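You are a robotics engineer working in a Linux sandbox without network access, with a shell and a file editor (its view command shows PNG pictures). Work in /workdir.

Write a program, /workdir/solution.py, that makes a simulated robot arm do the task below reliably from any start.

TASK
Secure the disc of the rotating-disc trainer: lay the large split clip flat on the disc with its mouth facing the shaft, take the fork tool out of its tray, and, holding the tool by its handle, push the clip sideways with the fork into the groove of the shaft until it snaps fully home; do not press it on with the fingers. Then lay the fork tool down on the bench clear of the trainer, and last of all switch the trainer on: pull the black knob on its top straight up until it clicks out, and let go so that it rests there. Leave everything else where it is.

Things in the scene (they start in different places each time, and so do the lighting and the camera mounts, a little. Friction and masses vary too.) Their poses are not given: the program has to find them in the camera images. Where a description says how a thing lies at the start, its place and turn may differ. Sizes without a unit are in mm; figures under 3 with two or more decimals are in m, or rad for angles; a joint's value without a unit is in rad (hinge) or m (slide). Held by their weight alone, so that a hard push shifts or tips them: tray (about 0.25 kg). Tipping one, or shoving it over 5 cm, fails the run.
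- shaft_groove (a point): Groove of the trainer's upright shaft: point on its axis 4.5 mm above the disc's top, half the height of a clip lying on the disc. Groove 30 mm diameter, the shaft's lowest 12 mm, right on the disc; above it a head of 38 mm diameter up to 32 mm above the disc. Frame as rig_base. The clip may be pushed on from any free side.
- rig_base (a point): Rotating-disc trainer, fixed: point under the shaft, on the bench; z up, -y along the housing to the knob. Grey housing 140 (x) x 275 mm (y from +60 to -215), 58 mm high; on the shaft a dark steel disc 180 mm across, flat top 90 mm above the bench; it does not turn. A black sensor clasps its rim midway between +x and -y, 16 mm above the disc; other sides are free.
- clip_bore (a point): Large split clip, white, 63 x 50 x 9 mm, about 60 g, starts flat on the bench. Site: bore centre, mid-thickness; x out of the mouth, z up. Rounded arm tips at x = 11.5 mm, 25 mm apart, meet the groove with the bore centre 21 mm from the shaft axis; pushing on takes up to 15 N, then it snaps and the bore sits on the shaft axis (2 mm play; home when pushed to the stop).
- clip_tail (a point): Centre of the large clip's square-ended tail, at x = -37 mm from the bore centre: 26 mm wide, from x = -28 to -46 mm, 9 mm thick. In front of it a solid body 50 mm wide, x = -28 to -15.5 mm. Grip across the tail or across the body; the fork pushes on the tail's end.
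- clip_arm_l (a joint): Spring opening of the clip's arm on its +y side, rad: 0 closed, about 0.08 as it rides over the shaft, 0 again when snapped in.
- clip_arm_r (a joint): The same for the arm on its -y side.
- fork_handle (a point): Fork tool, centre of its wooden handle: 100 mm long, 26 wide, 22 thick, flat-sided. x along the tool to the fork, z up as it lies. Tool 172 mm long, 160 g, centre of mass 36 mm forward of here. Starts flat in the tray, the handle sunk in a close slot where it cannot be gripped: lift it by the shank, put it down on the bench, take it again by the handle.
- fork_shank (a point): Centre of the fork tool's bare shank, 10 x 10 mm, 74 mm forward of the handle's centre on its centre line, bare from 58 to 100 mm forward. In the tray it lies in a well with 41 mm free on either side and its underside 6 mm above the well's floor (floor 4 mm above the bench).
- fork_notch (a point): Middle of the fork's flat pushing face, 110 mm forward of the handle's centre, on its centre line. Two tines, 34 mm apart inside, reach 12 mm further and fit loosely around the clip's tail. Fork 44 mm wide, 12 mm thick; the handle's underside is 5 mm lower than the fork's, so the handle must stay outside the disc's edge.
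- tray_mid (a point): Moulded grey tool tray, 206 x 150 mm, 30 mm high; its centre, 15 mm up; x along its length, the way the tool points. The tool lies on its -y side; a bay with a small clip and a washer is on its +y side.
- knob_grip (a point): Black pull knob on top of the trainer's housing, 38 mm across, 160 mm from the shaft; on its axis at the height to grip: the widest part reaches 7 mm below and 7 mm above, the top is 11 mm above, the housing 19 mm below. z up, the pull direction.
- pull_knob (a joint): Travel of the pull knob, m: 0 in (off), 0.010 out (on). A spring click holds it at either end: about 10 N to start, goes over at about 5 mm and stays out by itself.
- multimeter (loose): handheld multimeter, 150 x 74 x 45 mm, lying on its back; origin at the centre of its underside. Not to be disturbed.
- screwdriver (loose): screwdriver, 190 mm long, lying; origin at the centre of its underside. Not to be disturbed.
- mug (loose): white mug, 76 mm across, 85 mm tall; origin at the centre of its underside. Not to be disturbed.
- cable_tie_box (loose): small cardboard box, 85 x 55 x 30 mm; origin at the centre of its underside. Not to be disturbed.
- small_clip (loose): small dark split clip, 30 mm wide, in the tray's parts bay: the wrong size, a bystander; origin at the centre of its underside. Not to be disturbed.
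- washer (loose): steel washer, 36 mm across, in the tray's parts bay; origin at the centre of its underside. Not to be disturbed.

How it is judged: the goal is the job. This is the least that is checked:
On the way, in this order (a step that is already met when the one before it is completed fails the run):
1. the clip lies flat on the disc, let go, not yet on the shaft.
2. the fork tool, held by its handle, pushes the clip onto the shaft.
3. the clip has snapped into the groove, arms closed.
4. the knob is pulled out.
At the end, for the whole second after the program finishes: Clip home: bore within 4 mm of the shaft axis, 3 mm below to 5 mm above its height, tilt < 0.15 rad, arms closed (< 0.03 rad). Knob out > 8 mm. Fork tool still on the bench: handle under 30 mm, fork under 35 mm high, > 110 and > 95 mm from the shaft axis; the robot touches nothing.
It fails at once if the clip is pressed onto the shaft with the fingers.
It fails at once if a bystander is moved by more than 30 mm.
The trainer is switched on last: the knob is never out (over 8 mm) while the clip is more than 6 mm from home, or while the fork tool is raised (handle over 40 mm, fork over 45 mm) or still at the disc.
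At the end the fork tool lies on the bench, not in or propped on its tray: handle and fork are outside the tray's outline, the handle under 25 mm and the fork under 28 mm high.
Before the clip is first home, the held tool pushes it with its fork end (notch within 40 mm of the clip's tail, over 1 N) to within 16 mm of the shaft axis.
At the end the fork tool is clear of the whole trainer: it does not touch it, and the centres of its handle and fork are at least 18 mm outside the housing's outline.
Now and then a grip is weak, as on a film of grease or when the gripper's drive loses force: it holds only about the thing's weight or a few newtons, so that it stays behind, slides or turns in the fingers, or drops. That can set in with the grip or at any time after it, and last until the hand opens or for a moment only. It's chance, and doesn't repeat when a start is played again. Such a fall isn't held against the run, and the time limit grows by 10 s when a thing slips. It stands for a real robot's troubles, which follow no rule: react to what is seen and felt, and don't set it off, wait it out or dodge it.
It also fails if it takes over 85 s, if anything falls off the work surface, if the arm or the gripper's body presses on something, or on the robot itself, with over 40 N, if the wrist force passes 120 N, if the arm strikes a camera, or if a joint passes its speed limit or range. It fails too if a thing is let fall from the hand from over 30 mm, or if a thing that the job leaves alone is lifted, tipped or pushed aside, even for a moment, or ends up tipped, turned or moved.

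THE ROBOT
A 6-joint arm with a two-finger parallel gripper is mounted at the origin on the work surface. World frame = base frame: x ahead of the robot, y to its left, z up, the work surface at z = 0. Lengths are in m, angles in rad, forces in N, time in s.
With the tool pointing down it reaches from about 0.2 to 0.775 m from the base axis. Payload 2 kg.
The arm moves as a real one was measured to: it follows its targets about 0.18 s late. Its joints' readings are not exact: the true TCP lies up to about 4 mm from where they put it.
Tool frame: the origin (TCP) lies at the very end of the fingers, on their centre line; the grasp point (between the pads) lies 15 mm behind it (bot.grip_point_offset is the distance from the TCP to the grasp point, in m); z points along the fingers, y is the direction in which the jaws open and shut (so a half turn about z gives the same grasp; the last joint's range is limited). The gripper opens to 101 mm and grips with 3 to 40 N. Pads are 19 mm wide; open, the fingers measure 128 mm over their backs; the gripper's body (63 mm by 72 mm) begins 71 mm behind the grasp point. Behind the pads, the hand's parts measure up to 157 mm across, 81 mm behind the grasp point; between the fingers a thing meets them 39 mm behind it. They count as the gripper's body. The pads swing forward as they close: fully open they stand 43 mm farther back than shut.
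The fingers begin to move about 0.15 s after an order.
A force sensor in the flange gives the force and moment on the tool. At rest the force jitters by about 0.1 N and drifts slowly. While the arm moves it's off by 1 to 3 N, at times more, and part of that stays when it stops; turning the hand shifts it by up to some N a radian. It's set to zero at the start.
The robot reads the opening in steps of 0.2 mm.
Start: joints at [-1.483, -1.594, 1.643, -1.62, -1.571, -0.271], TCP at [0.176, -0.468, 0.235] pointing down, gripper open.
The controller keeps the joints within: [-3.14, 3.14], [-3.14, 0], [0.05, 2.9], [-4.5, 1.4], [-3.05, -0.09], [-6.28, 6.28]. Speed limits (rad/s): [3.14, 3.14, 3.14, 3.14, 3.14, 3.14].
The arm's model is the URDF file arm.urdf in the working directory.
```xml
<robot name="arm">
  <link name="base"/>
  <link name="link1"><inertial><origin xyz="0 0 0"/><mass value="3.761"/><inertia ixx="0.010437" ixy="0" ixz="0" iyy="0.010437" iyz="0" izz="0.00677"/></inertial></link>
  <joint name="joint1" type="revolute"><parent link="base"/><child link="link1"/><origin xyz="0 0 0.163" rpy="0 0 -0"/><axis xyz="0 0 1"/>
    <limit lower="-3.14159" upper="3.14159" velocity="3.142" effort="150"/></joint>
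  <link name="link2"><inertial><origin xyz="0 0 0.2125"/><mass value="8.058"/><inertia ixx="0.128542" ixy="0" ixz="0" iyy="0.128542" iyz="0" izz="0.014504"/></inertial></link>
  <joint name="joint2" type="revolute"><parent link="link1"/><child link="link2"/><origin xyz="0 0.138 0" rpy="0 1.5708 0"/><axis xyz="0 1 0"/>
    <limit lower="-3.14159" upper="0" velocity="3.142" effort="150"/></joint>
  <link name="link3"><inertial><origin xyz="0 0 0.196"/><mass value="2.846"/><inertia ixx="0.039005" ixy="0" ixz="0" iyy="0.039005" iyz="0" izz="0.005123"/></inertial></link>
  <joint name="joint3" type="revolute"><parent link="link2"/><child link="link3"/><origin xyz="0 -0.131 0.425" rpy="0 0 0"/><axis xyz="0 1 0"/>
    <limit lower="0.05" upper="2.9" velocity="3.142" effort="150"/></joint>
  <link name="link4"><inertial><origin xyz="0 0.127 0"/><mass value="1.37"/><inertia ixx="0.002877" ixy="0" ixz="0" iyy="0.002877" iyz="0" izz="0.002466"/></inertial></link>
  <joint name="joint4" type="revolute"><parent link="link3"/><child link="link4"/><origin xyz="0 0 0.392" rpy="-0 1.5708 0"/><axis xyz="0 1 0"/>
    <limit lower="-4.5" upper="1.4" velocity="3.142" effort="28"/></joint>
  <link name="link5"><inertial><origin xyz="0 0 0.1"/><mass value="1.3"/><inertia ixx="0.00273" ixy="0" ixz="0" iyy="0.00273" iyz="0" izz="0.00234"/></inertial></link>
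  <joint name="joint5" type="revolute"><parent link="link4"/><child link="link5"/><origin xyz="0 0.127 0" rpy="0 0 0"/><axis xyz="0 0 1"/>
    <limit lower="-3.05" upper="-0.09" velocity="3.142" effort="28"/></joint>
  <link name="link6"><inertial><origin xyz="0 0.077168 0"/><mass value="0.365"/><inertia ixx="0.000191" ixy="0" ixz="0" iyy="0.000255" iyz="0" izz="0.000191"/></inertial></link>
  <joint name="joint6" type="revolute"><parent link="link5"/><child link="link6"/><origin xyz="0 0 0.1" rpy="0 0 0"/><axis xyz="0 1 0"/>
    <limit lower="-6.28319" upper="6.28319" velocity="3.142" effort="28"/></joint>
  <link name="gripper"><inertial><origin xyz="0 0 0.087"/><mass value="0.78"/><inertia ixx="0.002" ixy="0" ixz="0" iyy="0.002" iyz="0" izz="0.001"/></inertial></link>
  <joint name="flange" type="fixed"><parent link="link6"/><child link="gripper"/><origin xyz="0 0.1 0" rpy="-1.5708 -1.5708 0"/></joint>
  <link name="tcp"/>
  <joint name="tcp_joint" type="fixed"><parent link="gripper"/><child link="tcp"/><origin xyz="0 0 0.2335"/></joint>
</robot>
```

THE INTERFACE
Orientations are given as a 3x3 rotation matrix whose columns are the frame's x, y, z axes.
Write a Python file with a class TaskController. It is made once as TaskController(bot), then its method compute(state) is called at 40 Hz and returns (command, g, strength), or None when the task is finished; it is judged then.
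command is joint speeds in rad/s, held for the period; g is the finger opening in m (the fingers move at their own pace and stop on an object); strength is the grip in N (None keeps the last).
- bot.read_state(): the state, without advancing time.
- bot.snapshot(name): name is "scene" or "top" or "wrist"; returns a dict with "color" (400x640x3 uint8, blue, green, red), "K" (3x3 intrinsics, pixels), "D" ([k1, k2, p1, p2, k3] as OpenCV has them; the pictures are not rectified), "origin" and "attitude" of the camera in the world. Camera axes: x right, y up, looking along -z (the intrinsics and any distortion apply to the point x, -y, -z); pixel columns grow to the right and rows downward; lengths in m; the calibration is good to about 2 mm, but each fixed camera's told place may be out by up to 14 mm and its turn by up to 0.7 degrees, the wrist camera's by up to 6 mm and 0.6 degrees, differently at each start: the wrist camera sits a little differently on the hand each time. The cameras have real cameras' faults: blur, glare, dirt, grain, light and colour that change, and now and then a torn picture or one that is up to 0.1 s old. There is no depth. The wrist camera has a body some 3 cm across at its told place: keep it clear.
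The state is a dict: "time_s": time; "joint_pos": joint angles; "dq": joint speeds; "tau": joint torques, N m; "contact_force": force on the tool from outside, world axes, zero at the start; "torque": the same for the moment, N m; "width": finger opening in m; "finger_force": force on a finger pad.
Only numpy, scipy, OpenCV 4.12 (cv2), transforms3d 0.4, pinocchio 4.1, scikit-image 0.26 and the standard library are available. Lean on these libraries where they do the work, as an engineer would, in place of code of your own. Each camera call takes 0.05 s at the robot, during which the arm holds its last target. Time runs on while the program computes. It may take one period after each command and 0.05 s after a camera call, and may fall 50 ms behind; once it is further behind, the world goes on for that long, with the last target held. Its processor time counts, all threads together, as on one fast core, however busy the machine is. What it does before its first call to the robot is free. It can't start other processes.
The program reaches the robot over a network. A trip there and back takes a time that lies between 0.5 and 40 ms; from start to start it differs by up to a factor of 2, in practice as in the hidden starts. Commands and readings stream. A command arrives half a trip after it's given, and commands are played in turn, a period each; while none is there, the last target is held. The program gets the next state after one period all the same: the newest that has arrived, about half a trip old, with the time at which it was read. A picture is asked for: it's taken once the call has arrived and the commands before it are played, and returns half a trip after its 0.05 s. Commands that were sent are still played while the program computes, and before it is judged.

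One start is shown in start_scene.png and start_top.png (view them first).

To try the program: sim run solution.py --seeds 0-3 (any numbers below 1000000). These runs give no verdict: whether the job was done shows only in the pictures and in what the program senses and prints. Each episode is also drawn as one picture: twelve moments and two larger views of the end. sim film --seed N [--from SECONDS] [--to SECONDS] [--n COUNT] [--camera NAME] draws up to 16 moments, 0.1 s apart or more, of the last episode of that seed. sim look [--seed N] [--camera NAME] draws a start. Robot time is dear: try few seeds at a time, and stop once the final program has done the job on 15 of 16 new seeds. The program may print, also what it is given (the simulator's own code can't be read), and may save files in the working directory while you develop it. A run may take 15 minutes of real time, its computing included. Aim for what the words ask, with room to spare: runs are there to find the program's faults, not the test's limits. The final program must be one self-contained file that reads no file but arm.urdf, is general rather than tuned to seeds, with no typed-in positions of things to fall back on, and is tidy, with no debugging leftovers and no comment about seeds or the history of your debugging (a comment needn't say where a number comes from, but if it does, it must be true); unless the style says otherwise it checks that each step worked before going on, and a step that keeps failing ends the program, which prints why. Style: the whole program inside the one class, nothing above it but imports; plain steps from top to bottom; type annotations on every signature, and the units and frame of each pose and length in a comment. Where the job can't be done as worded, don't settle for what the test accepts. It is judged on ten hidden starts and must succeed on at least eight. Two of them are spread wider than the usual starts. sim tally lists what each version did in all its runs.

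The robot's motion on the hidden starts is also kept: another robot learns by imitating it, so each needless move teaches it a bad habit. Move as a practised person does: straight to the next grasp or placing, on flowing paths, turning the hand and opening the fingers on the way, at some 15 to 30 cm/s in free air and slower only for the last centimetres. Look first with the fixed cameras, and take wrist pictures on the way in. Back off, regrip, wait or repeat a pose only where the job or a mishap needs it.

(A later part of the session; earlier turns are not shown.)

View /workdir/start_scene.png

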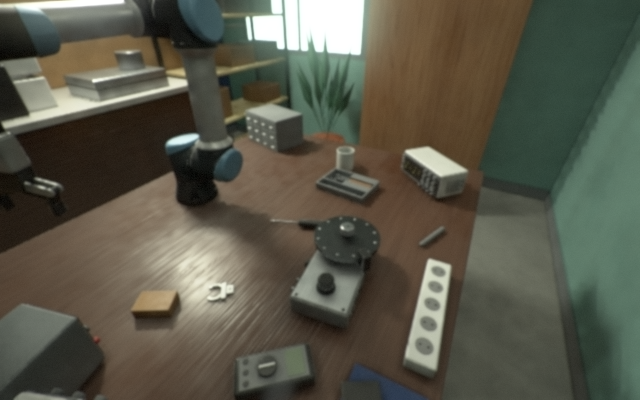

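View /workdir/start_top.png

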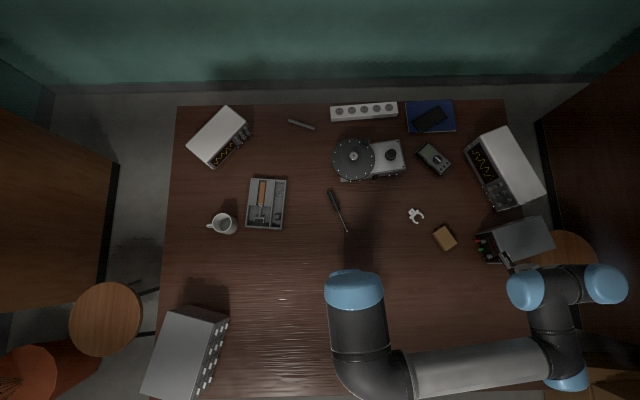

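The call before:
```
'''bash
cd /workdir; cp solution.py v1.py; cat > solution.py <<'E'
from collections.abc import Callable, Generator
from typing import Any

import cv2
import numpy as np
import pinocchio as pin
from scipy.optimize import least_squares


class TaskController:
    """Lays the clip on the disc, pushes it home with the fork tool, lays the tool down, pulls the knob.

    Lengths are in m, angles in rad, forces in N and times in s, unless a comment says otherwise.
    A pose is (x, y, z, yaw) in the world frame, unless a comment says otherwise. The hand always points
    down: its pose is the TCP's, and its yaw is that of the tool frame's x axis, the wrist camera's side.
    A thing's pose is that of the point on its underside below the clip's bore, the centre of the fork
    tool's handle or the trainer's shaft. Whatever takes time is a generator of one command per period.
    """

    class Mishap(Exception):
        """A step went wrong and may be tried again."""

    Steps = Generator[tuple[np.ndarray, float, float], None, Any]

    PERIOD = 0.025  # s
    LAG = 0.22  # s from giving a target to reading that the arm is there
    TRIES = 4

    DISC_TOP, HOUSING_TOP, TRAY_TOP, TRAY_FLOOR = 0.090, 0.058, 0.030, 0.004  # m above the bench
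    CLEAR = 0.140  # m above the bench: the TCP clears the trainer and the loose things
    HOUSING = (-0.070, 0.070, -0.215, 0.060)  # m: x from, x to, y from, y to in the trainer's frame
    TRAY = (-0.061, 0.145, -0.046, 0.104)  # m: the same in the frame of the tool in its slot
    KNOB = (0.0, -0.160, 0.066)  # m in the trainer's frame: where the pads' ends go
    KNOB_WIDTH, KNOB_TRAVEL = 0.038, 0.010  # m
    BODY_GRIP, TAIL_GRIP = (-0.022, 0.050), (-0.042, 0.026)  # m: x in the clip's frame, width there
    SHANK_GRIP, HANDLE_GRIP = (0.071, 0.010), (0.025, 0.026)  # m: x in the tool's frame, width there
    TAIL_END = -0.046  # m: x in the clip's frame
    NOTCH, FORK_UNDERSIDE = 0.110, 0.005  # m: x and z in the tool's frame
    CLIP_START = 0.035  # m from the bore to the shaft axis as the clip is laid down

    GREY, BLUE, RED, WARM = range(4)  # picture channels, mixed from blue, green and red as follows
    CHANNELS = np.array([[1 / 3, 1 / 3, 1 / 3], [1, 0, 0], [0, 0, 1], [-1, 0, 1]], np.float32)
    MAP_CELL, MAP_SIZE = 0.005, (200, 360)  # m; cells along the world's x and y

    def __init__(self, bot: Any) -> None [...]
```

View /workdir/m.png

View /workdir/m2.png

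```text
0 0.83 (-0.022, 0.05) top 0.84 false 0.33 scene 0.75 d=21 0.00| top 0.79 false 0.38 scene 0.56 d=22 0.00| top 0.59 false 0.37 scene 0.41 d=24 0.04|
1 1.29 (-0.022, 0.05) top 0.85 false 0.28 scene 0.84 d=34 0.00| top 0.75 false 0.28 scene 0.43 d=26 0.02| top 0.65 false 0.33 scene 0.34 d=31 -0.07|
2 1.19 (-0.022, 0.05) top 0.84 false 0.31 scene 0.68 d=8 0.00| top 0.77 false 0.33 scene 0.60 d=6 0.02| top 0.71 false 0.33 scene 0.38 d=11 0.00|
3 0.72 (-0.022, 0.05) top 0.80 false 0.32 scene 0.77 d=17 0.00| top 0.71 false 0.28 scene 0.64 d=23 0.00| top 0.57 false 0.24 scene 0.39 d=18 0.00|
4 0.8 (-0.022, 0.05) top 0.83 false 0.33 scene 0.75 d=4 0.00| top 0.76 false 0.32 scene 0.65 d=6 0.00| top 0.72 false 0.26 scene 0.35 d=13 0.00|
5 0.78 (-0.022, 0.05) top 0.83 false 0.43 scene 0.75 d=8 0.00| top 0.78 false 0.32 scene 0.54 d=4 0.02| top 0.72 false 0.32 scene 0.32 d=8 0.00|
6 0.76 (-0.022, 0.05) top 0.84 false 0.35 scene 0.78 d=14 0.02| top 0.79 false 0.38 scene 0.48 d=8 -0.02| top 0.73 false 0.35 scene 0.33 d=10 -0.04|
7 0.76 (-0.022, 0.05) top 0.81 false 0.34 scene 0.80 d=8 0.00| top 0.70 false 0.25 scene 0.60 d=14 0.00| top 0.57 false 0.22 scene 0.34 d=10 0.07|
8 0.72 (-0.042, 0.026) top 0.82 false 0.34 scene 0.72 d=20 0.00| top 0.79 false 0.28 scene 0.56 d=19 0.02| top 0.68 false 0.28 scene 0.42 d=28 -0.01|
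9 0.73 (-0.022, 0.05) top 0.68 false 0.29 scene 0.58 d=20 0.00| top 0.65 false 0.25 scene 0.57 d=27 0.02| top 0.49 false 0.22 scene 0.41 d=27 0.04|
10 0.73 (-0.022, 0.05) top 0.82 false 0.30 scene 0.71 d=13 0.00| top 0.76 false 0.30 scene 0.57 d=15 0.00| top 0.66 false 0.27 scene 0.43 d=21 -0.03|
11 0.71 (-0.022, 0.05) top 0.83 false 0.36 scene 0.79 d=10 0.00| top 0.79 false 0.32 scene 0.61 d=17 0.00| top 0.71 false 0.30 scene 0.43 d=21 0.00|
12 0.93 (-0.022, 0.05) top 0.77 false 0.33 scene 0.67 d=18 0.00| top 0.71 false 0.23 scene 0.57 d=22 0.02| top 0.57 false 0.22 scene 0.50 d=20 -0.04|
13 0.79 (-0.042, 0.026) top 0.81 false 0.30 scene 0.60 d=22 0.00| top 0.80 false 0.31 scene 0.49 d=23 0.02| top 0.71 false 0.35 scene 0.36 d=37 0.00|
14 0.8 (-0.022, 0.05) top 0.78 false 0.31 scene 0.72 d=27 0.00| top 0.69 false 0.32 scene 0.46 d=21 0.03| top 0.61 false 0.21 scene 0.32 d=21 -0.04|
15 0.78 (-0.022, 0.05) top 0.85 false 0.29 scene 0.77 d=10 0.00| top 0.80 false 0.27 scene 0.56 d=4 0.00| top 0.72 false 0.34 scene 0.30 d=7 -0.04|
16 0.79 (-0.022, 0.05) top 0.83 false 0.33 scene 0.63 d=6 0.00| top 0.70 false 0.26 scene 0.52 d=8 0.00| top 0.67 false 0.27 scene 0.37 d=8 0.00|
17 0.74 (-0.042, 0.026) top 0.81 false 0.34 scene 0.79 d=25 0.00| top 0.80 false 0.33 scene 0.61 d=19 0.00| top 0.73 false 0.29 scene 0.34 d=18 0.00|
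18 0.96 (-0.022, 0.05) top 0.85 false 0.34 scene 0.66 d=27 0.00| top 0.77 false 0.29 scene 0.57 d=22 -0.02| top 0.72 false 0.30 scene 0.47 d=21 -0.04|
19 0.76 (-0.022, 0.05) top 0.82 false 0.32 scene 0.80 d=8 0.00| top 0.78 false 0.30 scene 0.52 d=8 0.00| top 0.71 false 0.32 scene 0.40 d=14 -0.04|
20 0.79 (-0.022, 0.05) top 0.80 false 0.34 scene 0.73 d=16 0.00| top 0.79 false 0.34 scene 0.48 d=12 0.02| top 0.73 false 0.34 scene 0.40 d=15 0.00|
21 1.04 (-0.022, 0.05) top 0.81 false 0.37 scene 0.76 d=19 0.00| top 0.78 false 0.30 scene 0.45 d=22 0.00| top 0.74 false 0.27 scene 0.24 d=24 0.01|
22 0.78 (-0.022, 0.05) top 0.82 false 0.28 scene 0.80 d=11 0.00| top 0.81 false 0.30 scene 0.65 d=9 0.00| top 0.67 false 0.33 scene 0.33 d=6 0.02|
23 0.85 (-0.022, 0.05) top 0.82 false 0.34 scene 0.79 d=14 0.00| top 0.76 false 0.23 scene 0.56 d=18 0.00| top 0.68 false 0.24 scene 0.40 d=13 0.00|
[ 6.13352829e-01 -1.47984455e-02  1.41358401e-06 -7.35966803e-02] 0.5151515151515151 [(array([ 6.13531027e-01, -1.47670760e-02,  7.76960161e-06, -7.11662776e-02]), 1.0), (array([ 0.61310445, -0.01480234,  0.00934171, -0.08583811]), 0.17647058823529413)]
[ 6.13992256e-01 -1.48353149e-02  1.41358401e-06 -7.70372760e-02] 0.5 [(array([ 0.61426654, -0.01478217,  0.01085742, -0.07387758]), 0.17647058823529413), (array([ 0.61415291, -0.0147638 ,  0.01488969, -0.07512367]), 0.9411764705882353)]
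```

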